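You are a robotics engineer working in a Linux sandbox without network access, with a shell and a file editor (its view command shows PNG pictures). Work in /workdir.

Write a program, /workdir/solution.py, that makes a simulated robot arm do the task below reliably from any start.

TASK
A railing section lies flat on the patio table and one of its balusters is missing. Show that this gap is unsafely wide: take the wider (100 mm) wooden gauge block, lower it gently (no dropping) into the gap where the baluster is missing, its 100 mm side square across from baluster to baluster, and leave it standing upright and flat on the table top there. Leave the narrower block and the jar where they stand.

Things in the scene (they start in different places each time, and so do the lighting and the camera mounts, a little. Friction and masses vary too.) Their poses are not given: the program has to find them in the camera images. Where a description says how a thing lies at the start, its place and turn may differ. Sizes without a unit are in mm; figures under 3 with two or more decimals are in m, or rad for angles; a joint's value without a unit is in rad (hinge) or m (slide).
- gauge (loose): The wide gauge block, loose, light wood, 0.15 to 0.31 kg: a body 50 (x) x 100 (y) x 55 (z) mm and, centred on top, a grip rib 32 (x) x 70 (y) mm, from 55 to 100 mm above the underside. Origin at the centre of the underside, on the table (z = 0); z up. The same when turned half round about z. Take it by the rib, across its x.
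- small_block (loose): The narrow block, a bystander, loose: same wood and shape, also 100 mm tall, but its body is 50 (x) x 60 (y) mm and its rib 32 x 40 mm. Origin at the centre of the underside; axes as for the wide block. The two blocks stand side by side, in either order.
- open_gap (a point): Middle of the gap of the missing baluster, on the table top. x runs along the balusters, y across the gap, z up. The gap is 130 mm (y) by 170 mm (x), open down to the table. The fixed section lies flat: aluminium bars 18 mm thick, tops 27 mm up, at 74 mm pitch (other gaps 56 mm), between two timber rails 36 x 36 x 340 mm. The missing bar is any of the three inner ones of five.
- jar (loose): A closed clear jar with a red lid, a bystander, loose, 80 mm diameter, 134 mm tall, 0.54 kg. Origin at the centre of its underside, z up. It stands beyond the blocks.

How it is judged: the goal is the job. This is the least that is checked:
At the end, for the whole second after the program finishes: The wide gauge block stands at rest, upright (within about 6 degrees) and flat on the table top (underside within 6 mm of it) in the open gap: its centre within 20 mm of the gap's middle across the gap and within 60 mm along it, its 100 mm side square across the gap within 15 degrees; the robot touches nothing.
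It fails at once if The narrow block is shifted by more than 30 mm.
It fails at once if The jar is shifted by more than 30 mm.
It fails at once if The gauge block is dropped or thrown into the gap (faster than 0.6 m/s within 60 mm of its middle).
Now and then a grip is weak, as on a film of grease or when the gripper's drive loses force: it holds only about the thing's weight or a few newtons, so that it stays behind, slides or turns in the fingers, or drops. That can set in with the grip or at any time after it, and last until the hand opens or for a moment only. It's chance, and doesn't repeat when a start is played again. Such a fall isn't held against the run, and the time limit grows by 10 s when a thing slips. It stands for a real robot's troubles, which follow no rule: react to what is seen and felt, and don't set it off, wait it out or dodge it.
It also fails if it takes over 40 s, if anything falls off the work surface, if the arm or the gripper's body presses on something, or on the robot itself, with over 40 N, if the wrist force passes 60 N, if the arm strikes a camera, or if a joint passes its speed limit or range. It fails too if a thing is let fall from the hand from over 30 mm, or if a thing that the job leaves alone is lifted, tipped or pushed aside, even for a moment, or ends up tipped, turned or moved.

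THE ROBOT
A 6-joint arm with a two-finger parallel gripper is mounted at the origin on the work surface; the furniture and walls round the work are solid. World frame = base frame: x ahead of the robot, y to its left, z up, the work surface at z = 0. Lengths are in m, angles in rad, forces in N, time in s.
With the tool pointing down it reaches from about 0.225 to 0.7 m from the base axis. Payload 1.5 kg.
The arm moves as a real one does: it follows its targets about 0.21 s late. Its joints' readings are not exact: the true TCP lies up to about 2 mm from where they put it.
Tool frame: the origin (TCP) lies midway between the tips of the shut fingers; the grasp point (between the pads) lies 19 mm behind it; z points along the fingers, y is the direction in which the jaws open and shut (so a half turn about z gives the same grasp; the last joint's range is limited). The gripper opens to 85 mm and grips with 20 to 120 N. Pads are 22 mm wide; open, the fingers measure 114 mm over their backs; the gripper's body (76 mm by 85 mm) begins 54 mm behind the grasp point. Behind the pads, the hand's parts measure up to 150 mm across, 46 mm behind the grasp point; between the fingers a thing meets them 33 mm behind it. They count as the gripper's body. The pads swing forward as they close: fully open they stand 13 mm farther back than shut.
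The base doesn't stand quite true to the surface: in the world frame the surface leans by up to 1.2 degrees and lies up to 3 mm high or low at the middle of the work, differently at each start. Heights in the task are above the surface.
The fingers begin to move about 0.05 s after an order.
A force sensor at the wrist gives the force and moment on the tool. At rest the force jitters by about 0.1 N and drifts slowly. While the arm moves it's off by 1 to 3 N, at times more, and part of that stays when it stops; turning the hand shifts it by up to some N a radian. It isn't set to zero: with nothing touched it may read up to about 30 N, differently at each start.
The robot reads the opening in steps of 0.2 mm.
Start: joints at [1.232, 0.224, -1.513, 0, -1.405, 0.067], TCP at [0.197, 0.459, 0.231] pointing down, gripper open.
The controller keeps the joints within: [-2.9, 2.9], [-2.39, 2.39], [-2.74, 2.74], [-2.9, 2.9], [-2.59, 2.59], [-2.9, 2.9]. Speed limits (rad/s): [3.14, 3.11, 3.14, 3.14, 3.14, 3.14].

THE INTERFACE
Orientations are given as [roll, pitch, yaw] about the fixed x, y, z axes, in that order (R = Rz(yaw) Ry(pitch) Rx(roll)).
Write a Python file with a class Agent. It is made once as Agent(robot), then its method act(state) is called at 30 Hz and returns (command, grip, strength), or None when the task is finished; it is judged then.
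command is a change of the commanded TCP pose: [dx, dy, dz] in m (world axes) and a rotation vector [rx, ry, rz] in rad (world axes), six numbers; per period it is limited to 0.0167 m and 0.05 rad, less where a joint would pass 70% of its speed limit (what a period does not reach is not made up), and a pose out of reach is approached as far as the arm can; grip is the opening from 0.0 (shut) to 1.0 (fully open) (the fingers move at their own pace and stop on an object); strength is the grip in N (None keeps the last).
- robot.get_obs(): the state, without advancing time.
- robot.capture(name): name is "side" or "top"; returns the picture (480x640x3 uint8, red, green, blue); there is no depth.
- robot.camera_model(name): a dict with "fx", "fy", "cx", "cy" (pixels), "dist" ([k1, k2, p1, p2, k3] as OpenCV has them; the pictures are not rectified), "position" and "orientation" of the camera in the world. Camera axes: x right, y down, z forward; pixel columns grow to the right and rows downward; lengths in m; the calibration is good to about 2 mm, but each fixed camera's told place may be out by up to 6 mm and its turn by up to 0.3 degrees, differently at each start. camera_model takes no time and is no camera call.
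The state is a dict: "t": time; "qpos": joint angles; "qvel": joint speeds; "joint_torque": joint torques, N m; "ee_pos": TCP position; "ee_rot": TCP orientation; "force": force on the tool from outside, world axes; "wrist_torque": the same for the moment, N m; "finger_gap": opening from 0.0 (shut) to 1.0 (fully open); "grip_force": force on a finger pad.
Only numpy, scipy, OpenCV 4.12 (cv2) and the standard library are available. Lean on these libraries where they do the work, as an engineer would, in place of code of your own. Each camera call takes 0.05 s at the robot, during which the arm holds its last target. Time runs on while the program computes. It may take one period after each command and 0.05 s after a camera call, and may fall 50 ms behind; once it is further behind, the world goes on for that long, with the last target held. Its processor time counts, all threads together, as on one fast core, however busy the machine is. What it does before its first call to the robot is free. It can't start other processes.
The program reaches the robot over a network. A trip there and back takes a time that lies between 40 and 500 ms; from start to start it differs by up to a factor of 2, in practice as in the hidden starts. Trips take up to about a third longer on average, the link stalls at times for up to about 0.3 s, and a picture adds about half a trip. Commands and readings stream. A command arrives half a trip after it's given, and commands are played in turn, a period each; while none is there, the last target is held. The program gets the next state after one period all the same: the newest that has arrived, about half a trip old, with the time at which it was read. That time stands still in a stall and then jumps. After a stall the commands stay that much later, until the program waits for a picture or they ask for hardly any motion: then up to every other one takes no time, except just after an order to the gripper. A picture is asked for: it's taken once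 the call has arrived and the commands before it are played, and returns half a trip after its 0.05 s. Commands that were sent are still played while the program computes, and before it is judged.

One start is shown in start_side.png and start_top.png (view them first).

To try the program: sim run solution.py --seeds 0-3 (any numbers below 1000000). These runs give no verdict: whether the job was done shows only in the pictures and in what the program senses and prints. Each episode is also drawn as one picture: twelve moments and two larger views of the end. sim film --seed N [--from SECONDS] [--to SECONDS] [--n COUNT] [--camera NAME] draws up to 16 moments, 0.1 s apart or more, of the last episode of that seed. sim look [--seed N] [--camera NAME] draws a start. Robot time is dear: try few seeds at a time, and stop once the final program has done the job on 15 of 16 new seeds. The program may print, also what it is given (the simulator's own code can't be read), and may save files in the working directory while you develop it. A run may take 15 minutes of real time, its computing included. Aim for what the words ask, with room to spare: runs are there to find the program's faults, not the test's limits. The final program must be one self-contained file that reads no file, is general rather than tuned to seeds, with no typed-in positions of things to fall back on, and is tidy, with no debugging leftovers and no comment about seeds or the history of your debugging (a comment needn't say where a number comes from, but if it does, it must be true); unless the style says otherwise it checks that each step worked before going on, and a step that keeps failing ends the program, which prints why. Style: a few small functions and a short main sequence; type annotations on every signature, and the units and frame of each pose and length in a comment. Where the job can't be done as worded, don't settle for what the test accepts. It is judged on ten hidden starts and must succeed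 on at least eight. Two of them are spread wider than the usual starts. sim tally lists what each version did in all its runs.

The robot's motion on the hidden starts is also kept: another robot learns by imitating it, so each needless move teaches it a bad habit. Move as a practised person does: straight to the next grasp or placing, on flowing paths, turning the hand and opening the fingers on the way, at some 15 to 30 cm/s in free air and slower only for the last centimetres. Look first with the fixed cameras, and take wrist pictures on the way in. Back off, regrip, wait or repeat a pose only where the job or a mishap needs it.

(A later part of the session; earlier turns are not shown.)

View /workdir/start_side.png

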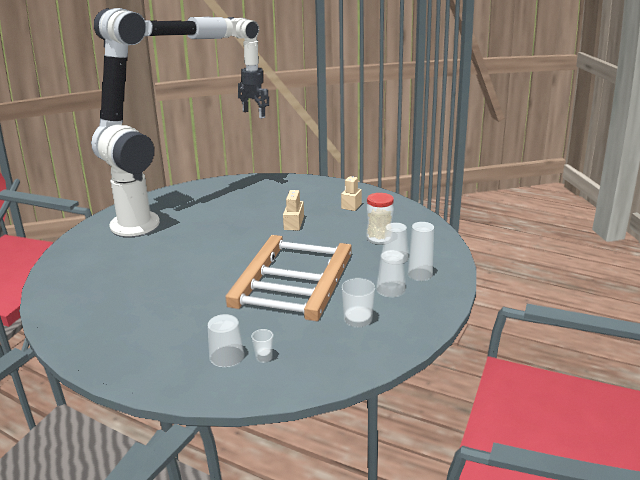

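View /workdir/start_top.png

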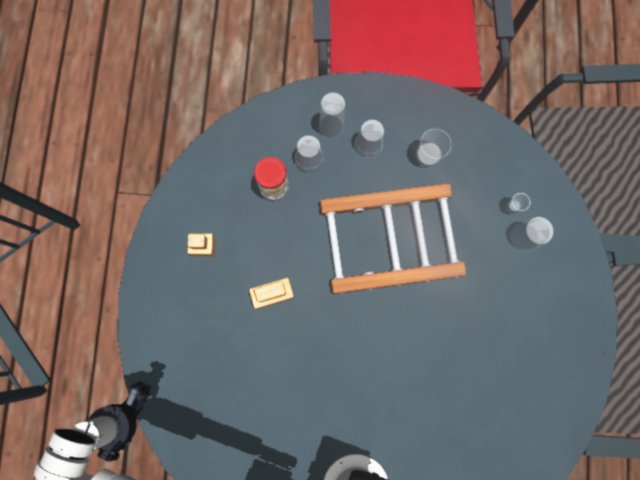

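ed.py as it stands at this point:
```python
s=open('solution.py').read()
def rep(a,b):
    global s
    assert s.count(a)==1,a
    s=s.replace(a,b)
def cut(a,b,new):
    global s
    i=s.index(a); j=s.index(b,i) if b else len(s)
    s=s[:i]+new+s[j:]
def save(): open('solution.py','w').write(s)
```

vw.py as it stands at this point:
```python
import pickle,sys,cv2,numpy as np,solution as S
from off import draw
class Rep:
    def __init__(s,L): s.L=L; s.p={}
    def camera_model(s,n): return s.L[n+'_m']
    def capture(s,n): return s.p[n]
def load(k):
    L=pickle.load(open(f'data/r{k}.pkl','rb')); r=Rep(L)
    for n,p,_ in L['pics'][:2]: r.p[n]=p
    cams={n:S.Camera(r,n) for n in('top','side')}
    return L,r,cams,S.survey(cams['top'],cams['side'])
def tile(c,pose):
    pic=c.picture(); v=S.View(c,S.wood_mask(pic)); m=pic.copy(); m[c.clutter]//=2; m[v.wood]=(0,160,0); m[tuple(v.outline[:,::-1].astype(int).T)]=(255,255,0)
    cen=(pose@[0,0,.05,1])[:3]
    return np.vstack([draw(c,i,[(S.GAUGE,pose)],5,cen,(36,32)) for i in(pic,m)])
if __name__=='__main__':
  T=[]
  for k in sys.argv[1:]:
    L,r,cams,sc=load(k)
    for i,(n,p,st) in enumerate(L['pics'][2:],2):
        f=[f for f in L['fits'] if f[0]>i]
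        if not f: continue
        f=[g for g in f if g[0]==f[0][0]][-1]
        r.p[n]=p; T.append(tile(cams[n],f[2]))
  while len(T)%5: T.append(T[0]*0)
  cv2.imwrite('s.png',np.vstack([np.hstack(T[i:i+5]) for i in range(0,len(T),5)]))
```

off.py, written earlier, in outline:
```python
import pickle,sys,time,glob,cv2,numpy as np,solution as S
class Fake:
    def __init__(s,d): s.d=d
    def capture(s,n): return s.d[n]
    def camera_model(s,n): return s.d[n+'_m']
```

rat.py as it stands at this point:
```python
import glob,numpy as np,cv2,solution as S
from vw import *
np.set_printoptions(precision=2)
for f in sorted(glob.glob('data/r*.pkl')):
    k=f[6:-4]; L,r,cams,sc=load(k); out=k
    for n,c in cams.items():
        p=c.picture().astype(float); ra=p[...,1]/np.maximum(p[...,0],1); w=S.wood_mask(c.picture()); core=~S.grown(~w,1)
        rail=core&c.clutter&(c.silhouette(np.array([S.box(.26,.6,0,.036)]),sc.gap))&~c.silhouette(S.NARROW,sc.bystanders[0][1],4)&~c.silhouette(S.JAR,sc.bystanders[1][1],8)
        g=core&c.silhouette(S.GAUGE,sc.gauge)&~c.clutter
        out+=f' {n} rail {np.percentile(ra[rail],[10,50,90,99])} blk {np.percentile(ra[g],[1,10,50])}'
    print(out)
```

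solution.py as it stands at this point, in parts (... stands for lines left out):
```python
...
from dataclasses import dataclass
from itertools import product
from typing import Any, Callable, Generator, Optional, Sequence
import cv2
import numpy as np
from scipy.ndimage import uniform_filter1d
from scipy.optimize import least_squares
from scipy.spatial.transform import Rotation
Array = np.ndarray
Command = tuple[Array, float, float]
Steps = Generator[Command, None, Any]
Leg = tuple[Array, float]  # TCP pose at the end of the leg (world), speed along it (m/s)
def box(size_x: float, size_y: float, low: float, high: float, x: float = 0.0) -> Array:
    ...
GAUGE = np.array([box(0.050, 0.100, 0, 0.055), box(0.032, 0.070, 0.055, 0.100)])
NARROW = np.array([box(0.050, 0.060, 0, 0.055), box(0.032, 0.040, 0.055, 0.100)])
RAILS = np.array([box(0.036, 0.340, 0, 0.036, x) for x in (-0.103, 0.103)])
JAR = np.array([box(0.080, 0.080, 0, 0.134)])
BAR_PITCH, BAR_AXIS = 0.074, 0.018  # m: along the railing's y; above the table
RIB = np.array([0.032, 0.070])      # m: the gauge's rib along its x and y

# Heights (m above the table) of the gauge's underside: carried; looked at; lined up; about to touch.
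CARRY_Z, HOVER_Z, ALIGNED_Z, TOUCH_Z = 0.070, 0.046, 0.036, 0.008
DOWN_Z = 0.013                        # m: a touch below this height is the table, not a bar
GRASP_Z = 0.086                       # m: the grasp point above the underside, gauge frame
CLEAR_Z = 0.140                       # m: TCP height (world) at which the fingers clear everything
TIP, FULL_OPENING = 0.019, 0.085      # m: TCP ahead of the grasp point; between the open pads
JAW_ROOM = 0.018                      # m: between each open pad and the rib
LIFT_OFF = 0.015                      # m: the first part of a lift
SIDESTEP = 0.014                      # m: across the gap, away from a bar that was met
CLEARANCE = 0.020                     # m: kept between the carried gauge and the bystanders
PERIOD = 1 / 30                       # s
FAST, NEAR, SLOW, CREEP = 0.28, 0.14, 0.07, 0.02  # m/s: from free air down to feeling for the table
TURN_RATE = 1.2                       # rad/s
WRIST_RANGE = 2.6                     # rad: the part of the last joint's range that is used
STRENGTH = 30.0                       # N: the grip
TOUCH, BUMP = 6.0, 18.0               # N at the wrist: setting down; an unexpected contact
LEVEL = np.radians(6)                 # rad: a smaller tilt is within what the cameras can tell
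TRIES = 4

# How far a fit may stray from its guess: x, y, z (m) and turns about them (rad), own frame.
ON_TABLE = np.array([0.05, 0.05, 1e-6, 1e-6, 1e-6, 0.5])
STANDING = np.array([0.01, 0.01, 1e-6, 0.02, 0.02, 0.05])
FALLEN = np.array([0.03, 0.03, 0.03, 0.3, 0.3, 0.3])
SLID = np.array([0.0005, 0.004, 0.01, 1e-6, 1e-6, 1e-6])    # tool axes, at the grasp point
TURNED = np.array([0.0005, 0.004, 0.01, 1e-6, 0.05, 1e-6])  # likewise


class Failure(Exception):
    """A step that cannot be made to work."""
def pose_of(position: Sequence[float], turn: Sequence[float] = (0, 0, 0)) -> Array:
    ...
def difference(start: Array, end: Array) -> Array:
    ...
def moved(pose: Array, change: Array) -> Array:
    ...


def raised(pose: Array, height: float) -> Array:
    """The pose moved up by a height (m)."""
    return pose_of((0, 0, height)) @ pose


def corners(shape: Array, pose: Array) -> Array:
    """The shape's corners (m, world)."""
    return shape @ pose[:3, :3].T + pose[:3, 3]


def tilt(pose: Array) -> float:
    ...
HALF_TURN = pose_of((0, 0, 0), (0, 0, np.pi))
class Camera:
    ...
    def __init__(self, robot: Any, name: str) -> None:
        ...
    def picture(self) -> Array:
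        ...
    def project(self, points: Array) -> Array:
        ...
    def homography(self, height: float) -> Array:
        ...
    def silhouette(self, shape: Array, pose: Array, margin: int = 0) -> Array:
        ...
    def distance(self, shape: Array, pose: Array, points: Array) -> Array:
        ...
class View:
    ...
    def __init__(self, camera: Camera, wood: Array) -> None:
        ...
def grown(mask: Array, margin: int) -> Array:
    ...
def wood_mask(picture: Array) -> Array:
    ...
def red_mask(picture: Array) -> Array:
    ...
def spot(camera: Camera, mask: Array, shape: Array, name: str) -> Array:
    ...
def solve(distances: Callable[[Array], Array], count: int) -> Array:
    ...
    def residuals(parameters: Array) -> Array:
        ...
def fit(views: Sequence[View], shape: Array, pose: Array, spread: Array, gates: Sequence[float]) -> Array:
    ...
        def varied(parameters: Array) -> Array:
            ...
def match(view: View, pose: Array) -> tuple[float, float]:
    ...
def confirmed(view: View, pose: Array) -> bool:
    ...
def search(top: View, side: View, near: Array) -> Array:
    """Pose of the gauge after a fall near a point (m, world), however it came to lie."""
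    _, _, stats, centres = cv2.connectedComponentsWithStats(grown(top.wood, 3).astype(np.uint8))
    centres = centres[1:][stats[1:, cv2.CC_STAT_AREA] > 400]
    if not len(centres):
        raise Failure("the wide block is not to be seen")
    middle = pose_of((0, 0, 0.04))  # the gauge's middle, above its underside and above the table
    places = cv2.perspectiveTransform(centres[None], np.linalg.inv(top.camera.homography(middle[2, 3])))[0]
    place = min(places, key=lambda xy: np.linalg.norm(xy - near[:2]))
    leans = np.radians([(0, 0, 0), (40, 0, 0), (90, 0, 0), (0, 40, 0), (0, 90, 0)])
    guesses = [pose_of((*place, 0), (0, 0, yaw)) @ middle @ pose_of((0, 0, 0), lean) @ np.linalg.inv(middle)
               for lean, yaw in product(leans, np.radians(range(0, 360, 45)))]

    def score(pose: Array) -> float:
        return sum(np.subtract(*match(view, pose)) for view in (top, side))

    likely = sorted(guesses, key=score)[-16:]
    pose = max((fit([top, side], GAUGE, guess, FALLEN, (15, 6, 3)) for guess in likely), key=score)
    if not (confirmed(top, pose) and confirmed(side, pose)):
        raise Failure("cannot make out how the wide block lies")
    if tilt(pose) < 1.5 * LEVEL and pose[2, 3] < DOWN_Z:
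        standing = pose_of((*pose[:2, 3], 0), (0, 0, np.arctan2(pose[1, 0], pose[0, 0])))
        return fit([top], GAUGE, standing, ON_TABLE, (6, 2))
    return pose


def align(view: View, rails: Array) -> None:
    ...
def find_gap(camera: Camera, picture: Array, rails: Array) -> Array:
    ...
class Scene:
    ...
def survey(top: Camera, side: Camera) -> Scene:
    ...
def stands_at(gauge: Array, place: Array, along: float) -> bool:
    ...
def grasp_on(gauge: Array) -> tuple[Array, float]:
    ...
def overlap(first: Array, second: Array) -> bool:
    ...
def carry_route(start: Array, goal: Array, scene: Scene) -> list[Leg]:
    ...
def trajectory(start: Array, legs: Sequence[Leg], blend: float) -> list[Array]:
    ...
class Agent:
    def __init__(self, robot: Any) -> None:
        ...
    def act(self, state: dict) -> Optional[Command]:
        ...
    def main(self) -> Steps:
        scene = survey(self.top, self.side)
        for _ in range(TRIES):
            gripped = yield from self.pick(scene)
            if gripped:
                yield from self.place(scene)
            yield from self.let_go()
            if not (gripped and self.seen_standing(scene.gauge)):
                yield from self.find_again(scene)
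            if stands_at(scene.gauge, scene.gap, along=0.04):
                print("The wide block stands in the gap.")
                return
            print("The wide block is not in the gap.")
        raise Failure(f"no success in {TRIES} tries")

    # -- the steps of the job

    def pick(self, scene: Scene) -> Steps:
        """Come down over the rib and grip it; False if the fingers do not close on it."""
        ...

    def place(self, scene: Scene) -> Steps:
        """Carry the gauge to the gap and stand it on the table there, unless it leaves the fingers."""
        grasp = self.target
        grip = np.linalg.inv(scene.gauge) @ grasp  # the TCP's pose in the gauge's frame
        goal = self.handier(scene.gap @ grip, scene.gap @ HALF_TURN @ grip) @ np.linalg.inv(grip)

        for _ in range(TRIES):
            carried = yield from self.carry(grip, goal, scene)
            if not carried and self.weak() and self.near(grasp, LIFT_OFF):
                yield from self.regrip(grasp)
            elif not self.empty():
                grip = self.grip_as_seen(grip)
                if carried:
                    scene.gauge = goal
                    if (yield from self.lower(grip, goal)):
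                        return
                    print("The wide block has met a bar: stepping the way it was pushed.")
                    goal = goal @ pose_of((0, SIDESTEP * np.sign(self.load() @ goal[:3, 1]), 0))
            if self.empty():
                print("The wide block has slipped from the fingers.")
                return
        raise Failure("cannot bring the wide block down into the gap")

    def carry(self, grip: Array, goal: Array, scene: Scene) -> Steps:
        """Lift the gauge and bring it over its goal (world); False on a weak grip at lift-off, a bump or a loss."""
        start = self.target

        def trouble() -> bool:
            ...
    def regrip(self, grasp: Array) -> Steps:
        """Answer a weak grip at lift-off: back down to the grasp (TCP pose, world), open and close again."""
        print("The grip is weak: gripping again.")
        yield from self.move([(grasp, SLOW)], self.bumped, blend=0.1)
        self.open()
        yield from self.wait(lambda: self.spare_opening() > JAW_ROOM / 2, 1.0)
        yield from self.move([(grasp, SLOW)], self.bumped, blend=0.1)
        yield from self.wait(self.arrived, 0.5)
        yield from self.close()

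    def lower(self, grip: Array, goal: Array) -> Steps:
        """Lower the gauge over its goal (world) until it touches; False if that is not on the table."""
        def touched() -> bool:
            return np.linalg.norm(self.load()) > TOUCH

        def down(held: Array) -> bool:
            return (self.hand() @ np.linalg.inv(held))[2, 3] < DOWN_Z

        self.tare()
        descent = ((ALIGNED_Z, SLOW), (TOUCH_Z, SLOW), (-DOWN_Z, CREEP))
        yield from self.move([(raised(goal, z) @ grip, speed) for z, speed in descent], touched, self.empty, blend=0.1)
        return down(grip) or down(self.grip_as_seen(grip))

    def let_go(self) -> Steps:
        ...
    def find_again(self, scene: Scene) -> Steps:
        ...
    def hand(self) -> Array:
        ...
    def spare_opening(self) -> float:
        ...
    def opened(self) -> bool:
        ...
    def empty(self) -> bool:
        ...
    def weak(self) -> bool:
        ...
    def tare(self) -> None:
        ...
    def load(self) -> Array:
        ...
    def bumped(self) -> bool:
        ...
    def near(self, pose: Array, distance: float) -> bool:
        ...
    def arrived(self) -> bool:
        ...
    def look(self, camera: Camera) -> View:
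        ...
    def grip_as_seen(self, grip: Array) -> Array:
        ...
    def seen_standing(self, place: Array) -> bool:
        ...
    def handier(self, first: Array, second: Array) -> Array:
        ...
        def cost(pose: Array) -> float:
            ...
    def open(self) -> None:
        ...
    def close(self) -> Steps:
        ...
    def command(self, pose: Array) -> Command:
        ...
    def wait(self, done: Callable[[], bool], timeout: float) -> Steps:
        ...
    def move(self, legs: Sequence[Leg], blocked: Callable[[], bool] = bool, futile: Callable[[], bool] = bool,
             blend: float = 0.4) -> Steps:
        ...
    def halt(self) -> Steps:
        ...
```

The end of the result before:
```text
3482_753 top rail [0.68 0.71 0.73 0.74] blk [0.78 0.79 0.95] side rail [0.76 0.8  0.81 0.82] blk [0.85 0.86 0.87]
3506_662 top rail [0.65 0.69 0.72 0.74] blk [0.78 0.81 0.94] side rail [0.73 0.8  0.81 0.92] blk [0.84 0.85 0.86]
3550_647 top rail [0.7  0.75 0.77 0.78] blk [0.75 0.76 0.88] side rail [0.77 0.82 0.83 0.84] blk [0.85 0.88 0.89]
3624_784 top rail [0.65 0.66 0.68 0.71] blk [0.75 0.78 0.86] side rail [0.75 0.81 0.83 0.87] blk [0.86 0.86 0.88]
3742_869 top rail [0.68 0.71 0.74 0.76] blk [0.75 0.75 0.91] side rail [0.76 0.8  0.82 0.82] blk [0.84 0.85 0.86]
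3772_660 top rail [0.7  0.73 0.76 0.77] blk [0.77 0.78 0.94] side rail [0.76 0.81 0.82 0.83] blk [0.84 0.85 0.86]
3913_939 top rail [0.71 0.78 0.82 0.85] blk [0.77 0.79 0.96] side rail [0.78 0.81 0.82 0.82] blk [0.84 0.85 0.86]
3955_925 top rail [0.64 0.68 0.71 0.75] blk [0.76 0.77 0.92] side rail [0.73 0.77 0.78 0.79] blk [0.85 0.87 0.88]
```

```bash
cd /workdir; python3 - <<'E'
from ed import *
cut("def solve","def fit",'''def misfit(off: Array) -> Array:
    """Robust residuals of outline pixels that lie off (px) a shape's outline.

    Points far inside hardly count, since anything in front of a thing gives it a false outline.
    """
    off = off + 0.5  # an outline pixel lies half a pixel inside the edge
    return off / (1 + off ** 2) ** np.where(off > 0, 0.25, 0.5)


def solve(distances: Callable[[Array], Array], count: int) -> Array:
    """Parameters (in units of their prior spread) that bring outline points onto a shape's outline."""
    return least_squares(lambda p: np.r_[misfit(distances(p)), p], np.zeros(count), ftol=2e-3, max_nfev=12).x


''')
cut("    leans = np","def align",'''    ups = [pose_of((*place, 0), (0, 0, yaw)) for yaw in np.radians(range(0, 360, 45))]
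    leans = np.radians([(0, 0, 0), (40, 0, 0), (90, 0, 0), (0, 40, 0), (0, 90, 0)])
    guesses = [up @ middle @ pose_of((0, 0, 0), lean) @ np.linalg.inv(middle) for up, lean in product(ups, leans)]
    nearby = [(v.camera, v.outline[v.camera.distance(GAUGE, ups[0], v.outline) < 25]) for v in (top, side)]

    def cost(pose: Array) -> float:
        sunk = max(-corners(GAUGE, pose)[..., 2].min() - 0.004, 0)  # m below the table
        return sum((misfit(c.distance(GAUGE, pose, o)) ** 2).sum() for c, o in nearby) + (2000 * sunk) ** 2

    guesses.sort(key=lambda pose: sum(np.subtract(*match(view, pose)) for view in (top, side)))
    fallen = min((fit([top, side], GAUGE, guess, FALLEN, (15, 6, 3)) for guess in guesses[-16:]), key=cost)
    standing = min((fit([top], GAUGE, guess, ON_TABLE, (15, 6, 2)) for guess in ups[:4]), key=cost)
    settled = fit([top, side], GAUGE, standing, SETTLED, (6, 3))
    upright = abs(settled[2, 3]) < DOWN_Z and cost(settled) < 1.3 * cost(fallen)
    if not all(confirmed(view, settled if upright else fallen) for view in (top, side)):
        raise Failure("cannot make out how the wide block lies")
    return standing if upright else fallen


''')
rep("FALLEN = np","SETTLED = np.array([0.01, 0.01, 0.005, 0.005, 0.005, 0.05])\nFALLEN = np")
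save()
E
cat > syn.py <<'E'
import glob,sys,numpy as np,cv2,solution as S
from vw import *
from multiprocessing import Pool
np.set_printoptions(suppress=True,precision=1)
def cast(cam,things):
    M=cam.matrix; Ai=np.linalg.inv(M[:,:3]); o=-Ai@M[:,3]
    v,u=np.mgrid[120:400,130:520]; D=np.stack([u,v,np.ones_like(u)],-1)@Ai.T
    z=np.full(u.shape,np.inf); w=np.zeros(u.shape,bool)
    for sh,p,wood in things:
        oo=p[:3,:3].T@(o-p[:3,3]); d=D@p[:3,:3]
        for b in sh:
            a=(b.min(0)-oo)/d; c=(b.max(0)-oo)/d; n=np.minimum(a,c).max(-1); f=np.maximum(a,c).min(-1)
            h=(n<f)&(n<z); z[h]=n[h]; w[h]=wood
    out=np.zeros((480,640),bool); out[120:400,130:520]=w; return out
def drop(p,z=0): return S.raised(p,z-S.corners(S.GAUGE,p)[...,2].min())
G=S.GAUGE.copy(); G[...,:2]-=np.sign(G[...,:2])*.0007
def job(k):
    cv2.setNumThreads(1); rng=np.random.default_rng(1); L,r,cams,sc=load(k); res=[]
    bars=[(np.array([S.box(.17,.014,.010,.026)]),sc.gap@S.pose_of((0,y,0)),False) for y in(-.148,-.074,.074,.148)]
    for kind in ['gap','gap','bar+','bar-','bar+','bar-','ontop','table','side','end','roll']:
        u=rng.uniform; P=S.pose_of; g=sc.gap
        tb=P((u(.38,.45),g[1,3]+.28+u(0,.05),0),(0,0,u(0,6.3)))
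        p={'gap':g@P((u(-.03,.03),u(-.01,.01),0),(0,0,u(-.1,.1))),
           'bar+':drop(g@P((u(-.02,.02),u(.03,.05),0),(u(.28,.4),0,u(-.1,.1)))),'bar-':drop(g@P((u(-.02,.02),-u(.03,.05),0),(-u(.28,.4),0,u(-.1,.1)))),
           'ontop':g@P((0,.111,.027)),'table':tb,'side':drop(tb@P((0,0,0),(0,1.57,0))),'end':drop(tb@P((0,0,0),(1.57,0,0))),
           'roll':drop(g@P((u(.03,.05)*rng.choice([-1,1]),0,0),(0,0,.0))@P((0,0,0),(0,u(.4,.6)*rng.choice([-1,1]),0)))}[kind]
        vs=[]
        for n,c in cams.items():
            w0=S.wood_mask(c.picture())&c.clutter
            vs.append(S.View(c,w0|cast(c,[(G,p,True),(S.NARROW,sc.bystanders[0][1],False)]+bars)))
        seen=S.fit([vs[1]],S.GAUGE,g,S.STANDING,(8,3)); ok=S.stands_at(seen,g,.012) and S.confirmed(vs[1],seen)
        try:
            q=S.search(*vs,p[:3,3]); rib=P((0,0,.08))
            d=min((S.difference(p@rib,q@h@rib) for h in(np.eye(4),S.HALF_TURN)),key=lambda d:np.linalg.norm(d[3:]))
            e=(np.linalg.norm(d[:3])*1e3,np.linalg.norm(d[3:])*57)
        except S.Failure as f: e=(999,999)
        res.append((kind,round(e[0]),round(e[1]),'PASS' if ok else ''))
    real=[]
    for i,(n,p,st) in enumerate(L['pics'][2:-1],2):
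        if n=='top' and L['pics'][i+1][0]=='side':
            r.p={'top':p,'side':L['pics'][i+1][1]}
            q=S.search(*[S.View(c,S.wood_mask(c.picture())) for c in cams.values()],sc.gap[:3,3])
            real.append((((np.linalg.inv(sc.gap)@q)[:3,3]*1e3).round().tolist(),round(S.tilt(q)*57)))
    return k,res,real
if __name__=='__main__':
    for k,res,real in Pool(4).map(job,[f[6:-4] for f in sorted(glob.glob('data/r*.pkl'))]): print(k,' '.join('%s:%d/%d%s'%x for x in res),'\n   ',real)
E
OMP_NUM_THREADS=1 python3 syn.py
```

```text
3482_753 gap:0/0 gap:0/1 bar+:1/1 bar-:1/1 bar+:1/1 bar-:1/1 ontop:1/1 table:0/0 side:0/1 end:0/1 roll:1/1 
    [([3.0, -11.0, -0.0], 0), ([-1.0, -0.0, -0.0], 0)]
3506_662 gap:0/0 gap:0/0 bar+:1/1 bar-:1/1 bar+:11/13 bar-:1/1 ontop:1/2 table:0/0 side:0/1 end:1/1 roll:1/1 
    [([-3.0, 12.0, 0.0], 0)]
3550_647 gap:0/0 gap:0/0 bar+:1/1 bar-:1/1 bar+:1/1 bar-:1/1 ontop:2/2 table:0/0 side:0/0 end:0/1 roll:0/0 
    [([67.0, -198.0, 35.0], 96), ([-3.0, -6.0, -0.0], 0)]
3624_784 gap:0/0 gap:0/0 bar+:1/1 bar-:1/1 bar+:1/1 bar-:1/1 ontop:2/2 table:0/0 side:0/0 end:0/1 roll:1/1 
    []
3742_869 gap:0/0 gap:0/0 bar+:1/1 bar-:1/1 bar+:1/1 bar-:1/1 ontop:1/2 table:0/0 side:0/1 end:0/1 roll:2/1 
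    [([24.0, 12.0, -0.0], 0), ([24.0, 12.0, -0.0], 0), ([25.0, 12.0, -0.0], 0), ([25.0, 12.0, -0.0], 0)]
3772_660 gap:0/0 gap:0/0 bar+:1/1 bar-:1/2 bar+:1/2 bar-:1/1 ontop:1/1 table:0/0 side:0/1 end:0/1 roll:0/1 
    [([6.0, -4.0, -0.0], 0)]
3913_939 gap:0/0 gap:0/0 bar+:1/1 bar-:1/2 bar+:1/1 bar-:2/2 ontop:2/2 table:0/0 side:0/1 end:0/1 roll:1/1 
    [([5.0, -84.0, 23.0], 28), ([-2.0, 3.0, -0.0], 0)]
3955_925 gap:0/0 gap:0/0 bar+:0/1 bar-:24/21 bar+:0/1 bar-:23/20PASS ontop:2/2 table:0/0 side:0/1 end:0/1 roll:1/1 
    [([3.0, 212.0, -0.0], 0), ([-0.0, -1.0, -0.0], 0)]
```

```bash
cd /workdir; python3 - <<'E'
from ed import *
cut("        for _ in range(TRIES):\n            carried","    def carry",'''        for _ in range(TRIES):
            carried = yield from self.carry(grip, goal, scene)
            if not carried and self.weak() and self.near(grasp, LIFT_OFF):
                yield from self.regrip(grasp)
            elif not self.empty():
                grip = self.grip_as_seen(grip)
                if carried and (yield from self.lower(grip, goal)):
                    scene.gauge = goal
                    return
                if carried:  # it has come down on a bar: go the way it was pushed
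                    goal = goal @ pose_of((0, SIDESTEP * np.sign(self.load() @ goal[:3, 1]), 0))
            if self.empty():
                print("The wide block has slipped from the fingers.")
                return
        raise Failure("cannot bring the wide block down into the gap")

''')
rep("return down(grip) or down(self.grip_as_seen(grip))","return not self.empty() and (down(grip) or down(self.grip_as_seen(grip)))")
save()
E
sed 's/^    if not all(confirmed(view, settled/    print(round(cost(settled)),round(cost(fallen)),round(tilt(fallen)*57),upright)\n&/' solution.py > /tmp/solution.py; cp off.py vw.py syn.py /tmp/; cat > /tmp/q.py <<'E'
import syn
for k in ('3955_925','3742_869','3506_662'): print(syn.job(k))
E
OMP_NUM_THREADS=1 python3 /tmp/q.py
```

```text
37 36 1 True
38 37 2 True
202 26 20 False
59 52 3 True
196 25 20 False
83 78 3 True
24 22 2 False
17 16 1 True
952 21 89 False
186 18 89 False
501 26 34 False
115 98 4 True
101 84 6 True
('3955_925', [('gap', 0, 0, ''), ('gap', 0, 0, ''), ('bar+', 0, 1, ''), ('bar-', 24, 21, ''), ('bar+', 0, 1, ''), ('bar-', 23, 20, 'PASS'), ('ontop', 2, 2, ''), ('table', 0, 0, ''), ('side', 0, 1, ''), ('end', 0, 1, ''), ('roll', 1, 1, '')], [([3.0, 212.0, -0.0], 0), ([-0.0, -1.0, -0.0], 0)])
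30 27 2 True
29 26 2 True
77 16 20 False
189 19 20 False
67 17 20 False
180 16 20 False
86 17 1 False
17 15 1 True
854 19 89 False
185 20 90 False
828 21 33 False
64 59 2 True
65 59 3 True
64 58 2 True
64 58 2 True
('3742_869', [('gap', 0, 0, ''), ('gap', 0, 0, ''), ('bar+', 1, 1, ''), ('bar-', 1, 1, ''), ('bar+', 1, 1, ''), ('bar-', 1, 1, ''), ('ontop', 1, 2, ''), ('table', 0, 0, ''), ('side', 0, 1, ''), ('end', 0, 1, ''), ('roll', 2, 1, '')], [([24.0, 12.0, -0.0], 0), ([24.0, 12.0, -0.0], 0), ([25.0, 12.0, -0.0], 0), ([25.0, 12.0, -0.0], 0)])
30 28 2 True
32 30 1 True
104 20 19 False
217 19 20 False
91 69 8 False
186 19 20 False
16 14 2 False
21 21 1 True
885 23 89 False
189 24 89 False
679 23 34 False
83 83 1 True
('3506_662', [('gap', 0, 0, ''), ('gap', 0, 0, ''), ('bar+', 1, 1, ''), ('bar-', 1, 1, ''), ('bar+', 11, 13, ''), ('bar-', 1, 1, ''), ('ontop', 1, 2, ''), ('table', 0, 0, ''), ('side', 0, 1, ''), ('end', 1, 1, ''), ('roll', 1, 1, '')], [([-3.0, 12.0, 0.0], 0)])
```

```bash
cd /workdir; python3 - <<'E'
from ed import *
rep('''    fallen = min((fit([top, side], GAUGE, guess, FALLEN, (15, 6, 3)) for guess in guesses[-16:]), key=cost)
''','''    rough = min((fit([top, side], GAUGE, guess, FALLEN, (15, 6, 3)) for guess in guesses[-14:]), key=cost)
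    nudges = np.radians([(0, 0, 0), (20, 0, 0), (-20, 0, 0), (0, 20, 0), (0, -20, 0)])
    fallen = min((fit([top, side], GAUGE, rough @ leaning(turn), FALLEN, (6, 3)) for turn in nudges), key=cost)
''')
rep("up @ middle @ pose_of((0, 0, 0), lean) @ np.linalg.inv(middle) for","up @ leaning(lean) for")
cut("    middle = pose_of","    place = min","    places = cv2.perspectiveTransform(centres[None], np.linalg.inv(top.camera.homography(MIDDLE_Z)))[0]\n")
rep("GRASP_Z = 0.086 ","MIDDLE_Z = 0.040                      # m: the gauge's middle above its underside, gauge frame\nGRASP_Z = 0.086 ")
rep("def corners(",'''def leaning(turn: Array) -> Array:
    """A turn (rotation vector, rad, gauge frame) of the gauge about its middle."""
    return pose_of((0, 0, MIDDLE_Z), turn) @ pose_of((0, 0, -MIDDLE_Z))


def corners(''')
rep('''        yield from self.wait(lambda: self.spare_opening() > JAW_ROOM / 2, 1.0)
        yield from self.move([(grasp, SLOW)], self.bumped, blend=0.1)
        yield from self.wait(self.arrived, 0.5)
''','''        yield from self.move([(grasp, SLOW)], blend=0.1)
        yield from self.wait(lambda: self.opened() and self.arrived(), 1.0)
''')
save()
E
OMP_NUM_THREADS=1 python3 syn.py | grep gap
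mkdir -p tops; for s in $(seq 100 179); do f=$(sim look --seed $s --camera top | cut -d' ' -f2); mv $f tops/$s.png; done
cat > many.py <<'E'
import glob,pickle,cv2,numpy as np,solution as S
from off import Fake,draw
d=pickle.load(open('data/p0.pkl','rb')); T=[]; st=[]
_s=cv2.minMaxLoc
for f in sorted(glob.glob('tops/*.png')):
    d['top']=np.ascontiguousarray(cv2.imread(f)[...,::-1]); r=Fake(d); top,side=S.Camera(r,'top'),S.Camera(r,'side')
    try: sc=S.survey(top,side)
    except S.Failure as e: print(f,e); continue
    n,j=sc.bystanders[0][1],sc.bystanders[1][1]
    st.append((*S.match(S.View(top,S.wood_mask(top.picture())),sc.gauge),np.linalg.norm((sc.gauge-n)[:2,3]),np.linalg.norm((sc.gauge-j)[:2,3]),np.hypot(*sc.gauge[:2,3]),np.hypot(*sc.gap[:2,3]),len(S.carry_route(sc.gauge,sc.gap,sc))>3))
    T.append(draw(top,top.picture(),[(S.GAUGE,sc.gauge),(S.GAUGE[:1],sc.gap),(S.NARROW[1:],n),(S.JAR,j)],1,(.56,.1,.03),(175,95)))
print(np.percentile(np.array(st,float),[0,5,50,95,100],axis=0).round(3),np.mean(st,0))
while len(T)%5: T.append(T[0]*0)
a=np.vstack([np.hstack(T[i:i+5]) for i in range(0,len(T),5)]); cv2.imwrite('s.png',a[:len(a)//2]); cv2.imwrite('t.png',a[len(a)//2:])
E
python3 many.py
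cat solution.py tail.py inj_bar.py > dev.py; sim run dev.py --seeds 4; sim run dev.py --seeds 7
```

View /workdir/s.png

View /workdir/t.png

```text
3482_753 gap:0/0 gap:0/1 bar+:1/1 bar-:1/1 bar+:1/1 bar-:1/1 ontop:1/1 table:0/0 side:0/1 end:0/1 roll:1/1 
3506_662 gap:0/0 gap:0/0 bar+:1/1 bar-:1/1 bar+:1/1 bar-:1/1 ontop:1/2 table:0/0 side:0/1 end:1/1 roll:1/1 
3550_647 gap:0/0 gap:0/0 bar+:1/1 bar-:1/1 bar+:1/1 bar-:1/1 ontop:2/2 table:0/0 side:0/0 end:0/1 roll:0/0 
3624_784 gap:0/0 gap:0/0 bar+:1/1 bar-:1/1 bar+:1/1 bar-:1/1 ontop:2/2 table:0/0 side:0/0 end:0/1 roll:1/1 
3742_869 gap:0/0 gap:0/0 bar+:1/1 bar-:1/1 bar+:1/1 bar-:1/1 ontop:1/2 table:0/0 side:0/1 end:0/1 roll:2/1 
3772_660 gap:0/0 gap:0/0 bar+:1/1 bar-:1/2 bar+:1/2 bar-:1/1 ontop:1/1 table:0/0 side:0/1 end:0/1 roll:0/1 
3913_939 gap:0/0 gap:0/0 bar+:1/1 bar-:1/2 bar+:1/1 bar-:2/2 ontop:2/2 table:0/0 side:0/1 end:0/1 roll:1/1 
3955_925 gap:0/0 gap:0/0 bar+:0/1 bar-:1/1 bar+:0/1 bar-:1/1PASS ontop:2/2 table:0/0 side:0/1 end:0/1 roll:1/1 
[[7.490e-01 0.000e+00 9.000e-02 1.110e-01 4.650e-01 4.290e-01 0.000e+00]
 [8.800e-01 0.000e+00 1.200e-01 1.370e-01 5.120e-01 4.580e-01 0.000e+00]
 [9.360e-01 0.000e+00 1.820e-01 2.680e-01 6.040e-01 5.490e-01 0.000e+00]
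 [9.710e-01 1.000e-03 3.500e-01 4.730e-01 7.180e-01 6.530e-01 1.000e+00]
 [9.810e-01 1.400e-02 9.910e-01 1.115e+00 7.500e-01 6.950e-01 1.000e+00]] [9.27438771e-01 5.84307485e-04 2.20050929e-01 2.99199909e-01
 6.11782312e-01 5.59733886e-01 4.37500000e-01]
seed 4: ran (14.09 s, 0.77 s of it while the program computed)
  peaks (forces smoothed over 0.04 s; joint_speed as a share of its limit): {'wrist_N': 20.24, 'joint_speed': 0.28}
  printed:
    gauge [0.587 0.143] gap [ 0.516 -0.122]
    inject -0.019 goal-y sign
    turned 5.86 d [-6.4  0.1  1.1 -0.7  0.1 -0. ] [0.68 0.  ] in gap [  5.6 -19.3  52.2] cpu 0.009
    slid 5.86 d [-7.   1.3  0.6  0.   0.   0. ] [0.68 0.  ] in gap [  6.4 -20.4  51.7] cpu 0.008
    turned 6.78 d [-2.  -0.4 -1.5 -0.5  0.1 -0. ] [0.91 0.  ] in gap [ -0.9 -15.4  22.3] cpu 0.005
    slid 6.78 d [-2.1  0.4 -1.7 -0.  -0.   0. ] [0.91 0.  ] in gap [ -0.6 -16.2  22. ] cpu 0.008
    turned 8.02 d [-0.8 -1.3 -0.9 -1.   0.2 -0. ] [0.75 0.  ] in gap [-0.2 -4.5 49. ] cpu 0.006
    slid 8.02 d [-1.   0.3 -1.4  0.   0.   0. ] [0.74 0.  ] in gap [ 0.3 -6.1 48.6] cpu 0.008
    stand 10.1 d [ 0.3  0.1  0.  -2.  -0.4  3.3] [0.93 0.  ] in gap [-0.3 -5.1  0. ] cpu 0.006
    The wide block stands in the gap.
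    done at 10.1 narrow/jar check:
    search 11.82 in gap [-2.1 -4.3 -0. ] up [-0.  0.  1.] yaw 0.4 [0.91 0.   0.91 0.  ] cpu 0.47
    narrow moved [-0.  -0.  -0.2]
    log 3913_939 t 11.8583
seed 4 drawn, picture: /workdir/pics/film_23_4.png
1 run
seed 7: ran (14.22 s, 0.73 s of it while the program computed)
  peaks (forces smoothed over 0.04 s; joint_speed as a share of its limit): {'wrist_N': 29.65, 'joint_speed': 0.48}
  printed:
    gauge [0.584 0.158] gap [ 0.482 -0.003]
    inject 0.019 goal-y sign
    turned 5.97 d [ 0.3 -2.5  5.6 -1.7  0.2 -0. ] [0.73 0.  ] in gap [-2.  21.  56.8] cpu 0.004
    slid 5.97 d [-0.7  0.2  4.7 -0.   0.   0. ] [0.72 0.  ] in gap [-0.8 18.4 55.9] cpu 0.008
    turned 6.87 d [ 1.   3.6 -0.5  2.5 -0.3  0. ] [0.76 0.  ] in gap [-1.1 12.2 16.3] cpu 0.006
    slid 6.87 d [ 2.1 -0.1  1.   0.  -0.   0. ] [0.74 0.  ] in gap [-2.6 15.8 17.7] cpu 0.004
    turned 8.11 d [ 1.3 -0.6  1.3 -0.4  0.  -0. ] [0.78 0.  ] in gap [-2.   5.2 51.1] cpu 0.005
    slid 8.11 d [1.2 0.  1.2 0.  0.  0. ] [0.76 0.  ] in gap [-1.9  4.6 51. ] cpu 0.004
    stand 10.22 d [ 2.3 -3.   0.   0.8 -1.   2.6] [0.82 0.  ] in gap [-2.6  7.8  0. ] cpu 0.006
    The wide block stands in the gap.
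    done at 10.22 narrow/jar check:
    search 11.87 in gap [-3.2  7.8 -0. ] up [-0.  0.  1.] yaw 0.6 [0.91 0.   0.79 0.  ] cpu 0.45
    narrow moved [ 0.   0.1 -0. ]
    log 3624_784 t 11.9
seed 7 drawn, picture: /workdir/pics/film_24_7.png
1 run
```

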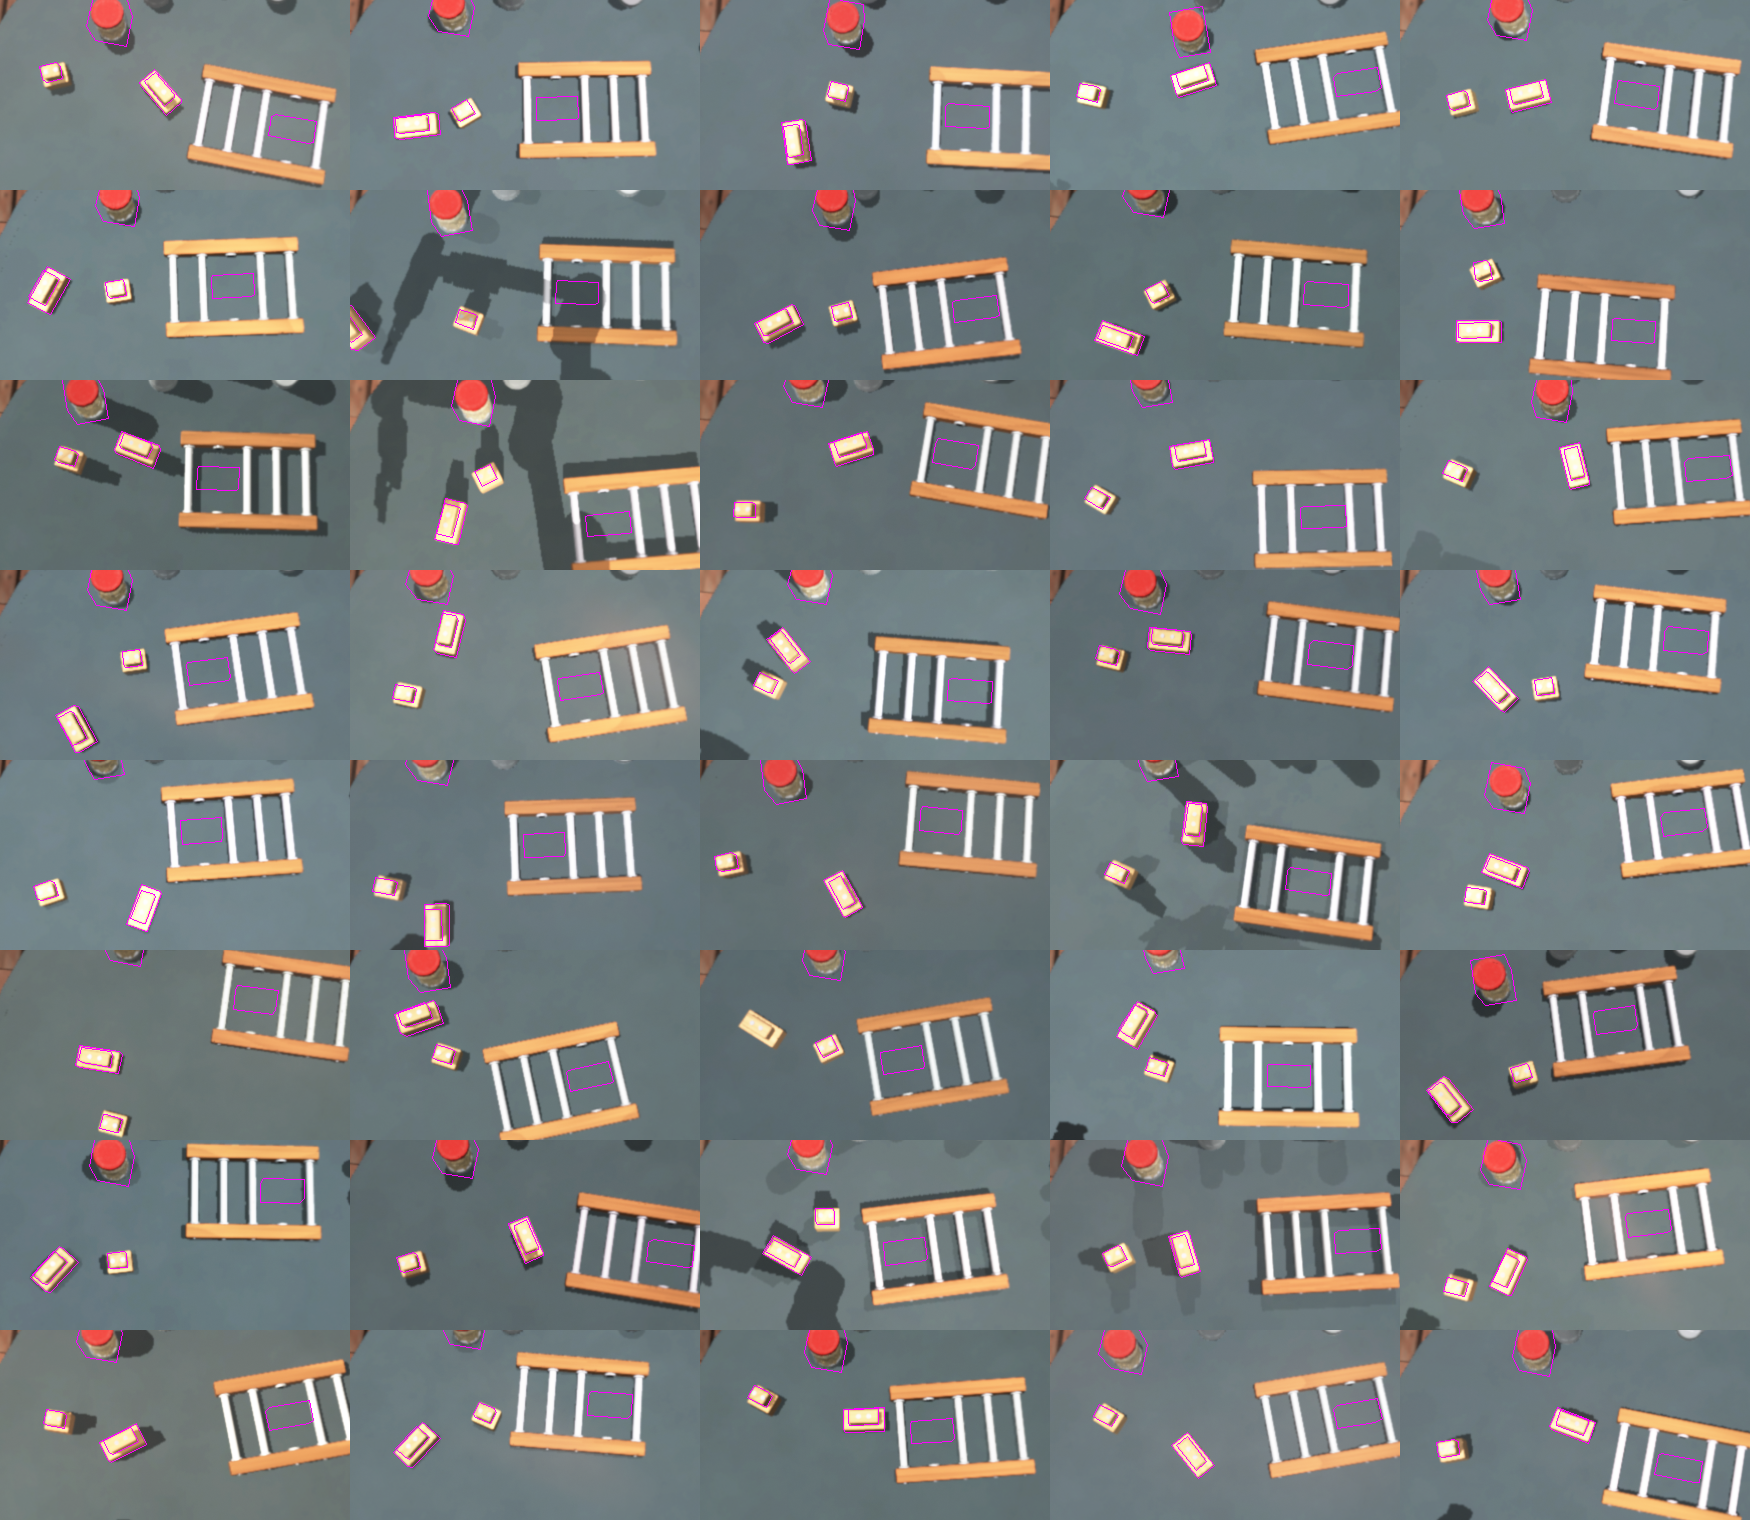

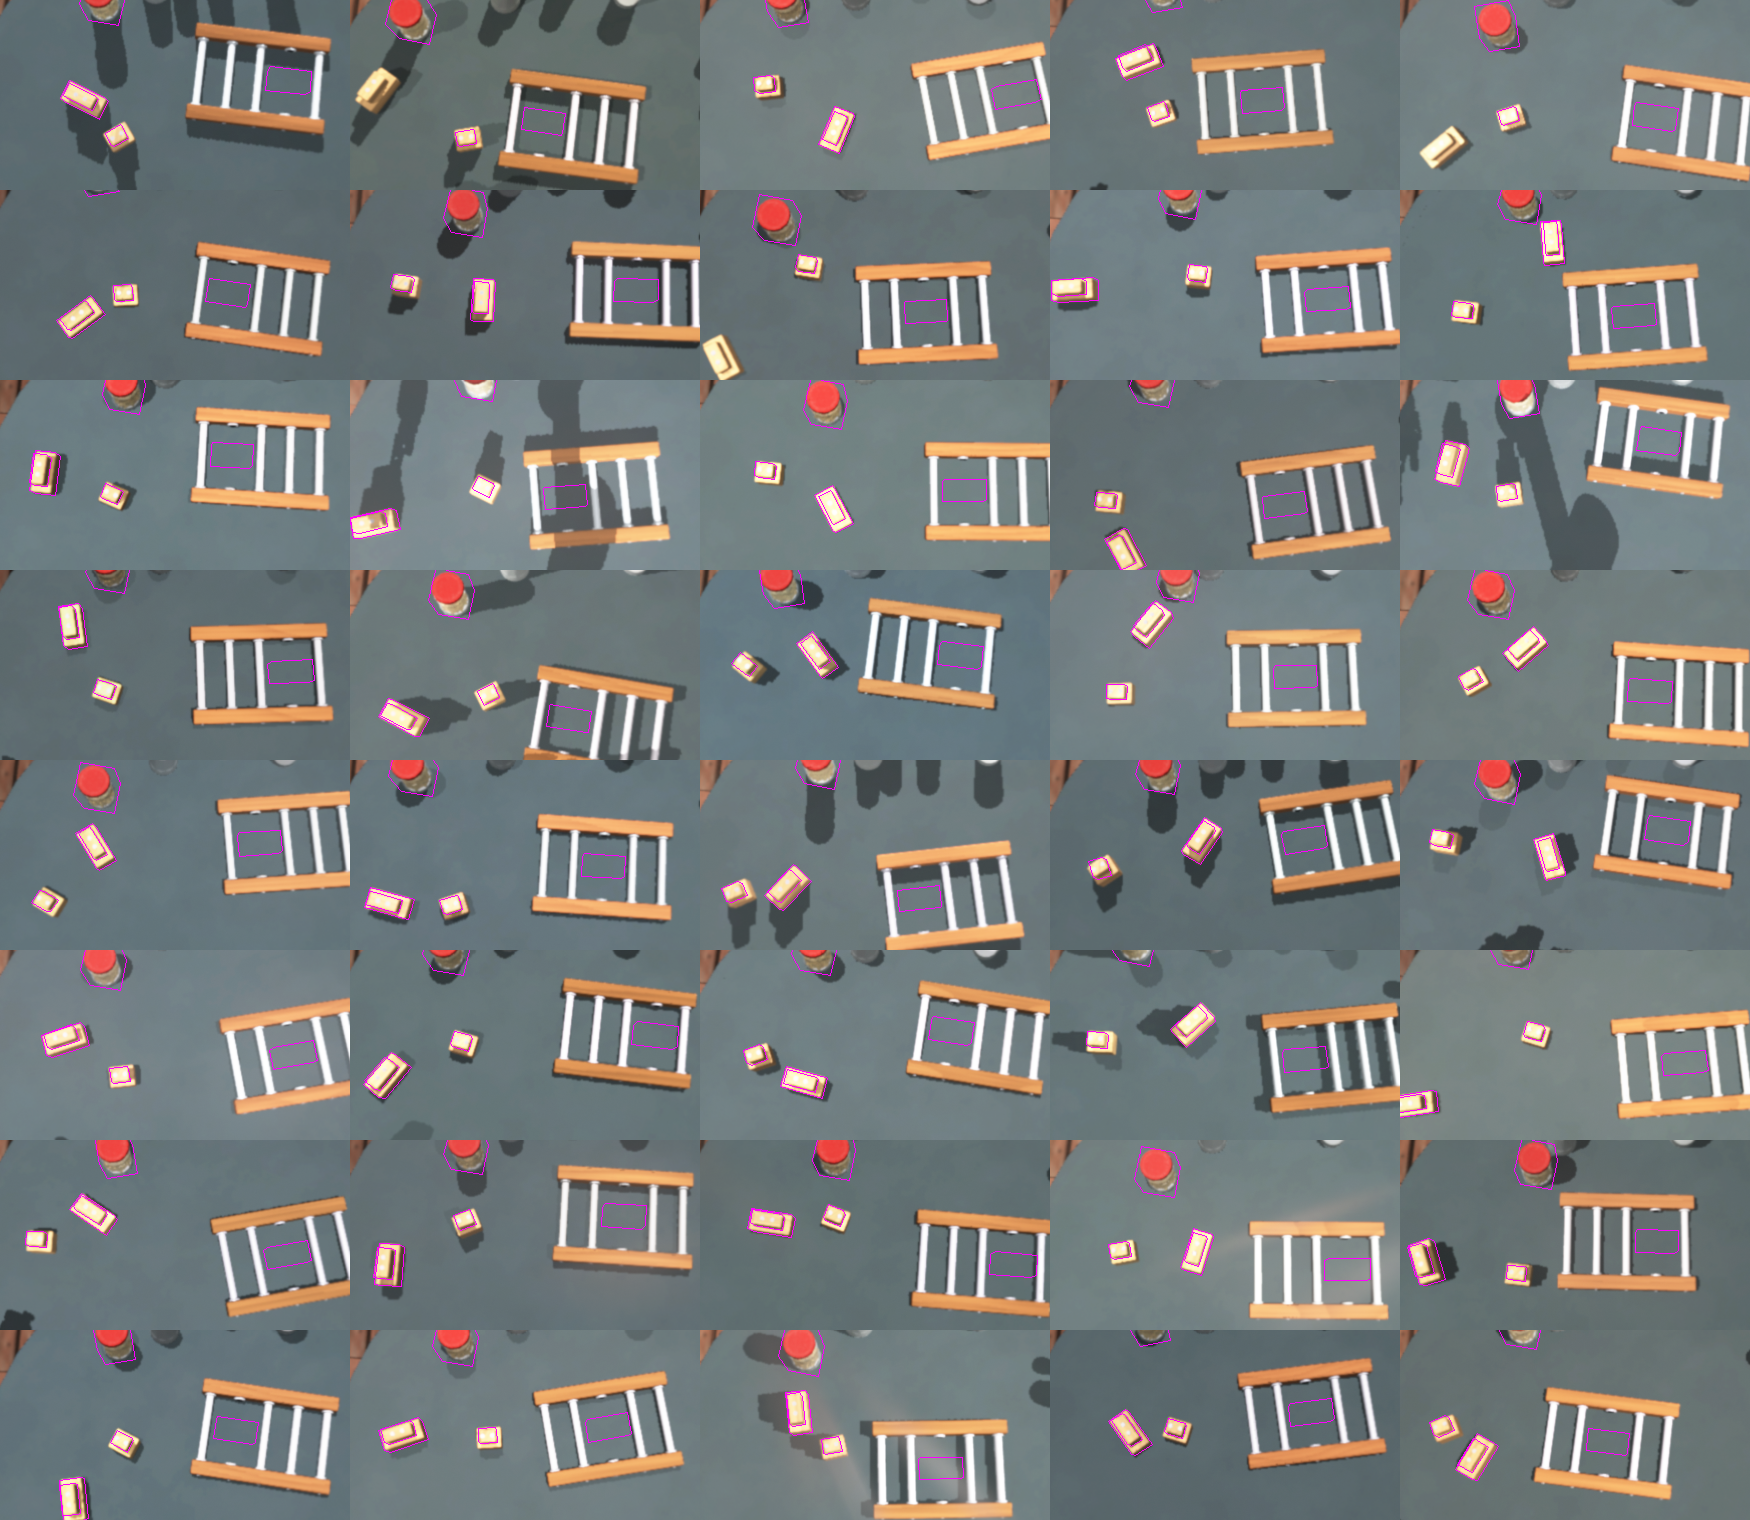

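```bash
cd /workdir; cat > f.py <<'E'
import pickle,cv2,numpy as np,solution as S
from off import Fake,draw
d=pickle.load(open('data/p0.pkl','rb')); T=[]
for s in (127,141,144,147):
    d['top']=np.ascontiguousarray(cv2.imread(f'tops/{s}.png')[...,::-1]); r=Fake(d); top,side=S.Camera(r,'top'),S.Camera(r,'side')
    sc=S.survey(top,side); p=top.picture(); o=p[...,::-1].copy(); o[top.silhouette(S.GAUGE,sc.gauge,1)&~top.silhouette(S.GAUGE,sc.gauge)]=(255,0,255)
    T.append(np.hstack([o,np.dstack([S.wood_mask(p)*np.uint8(255)]*3)]))
cv2.imwrite('s.png',np.vstack(T))
E
python3 f.py
```

View /workdir/s.png

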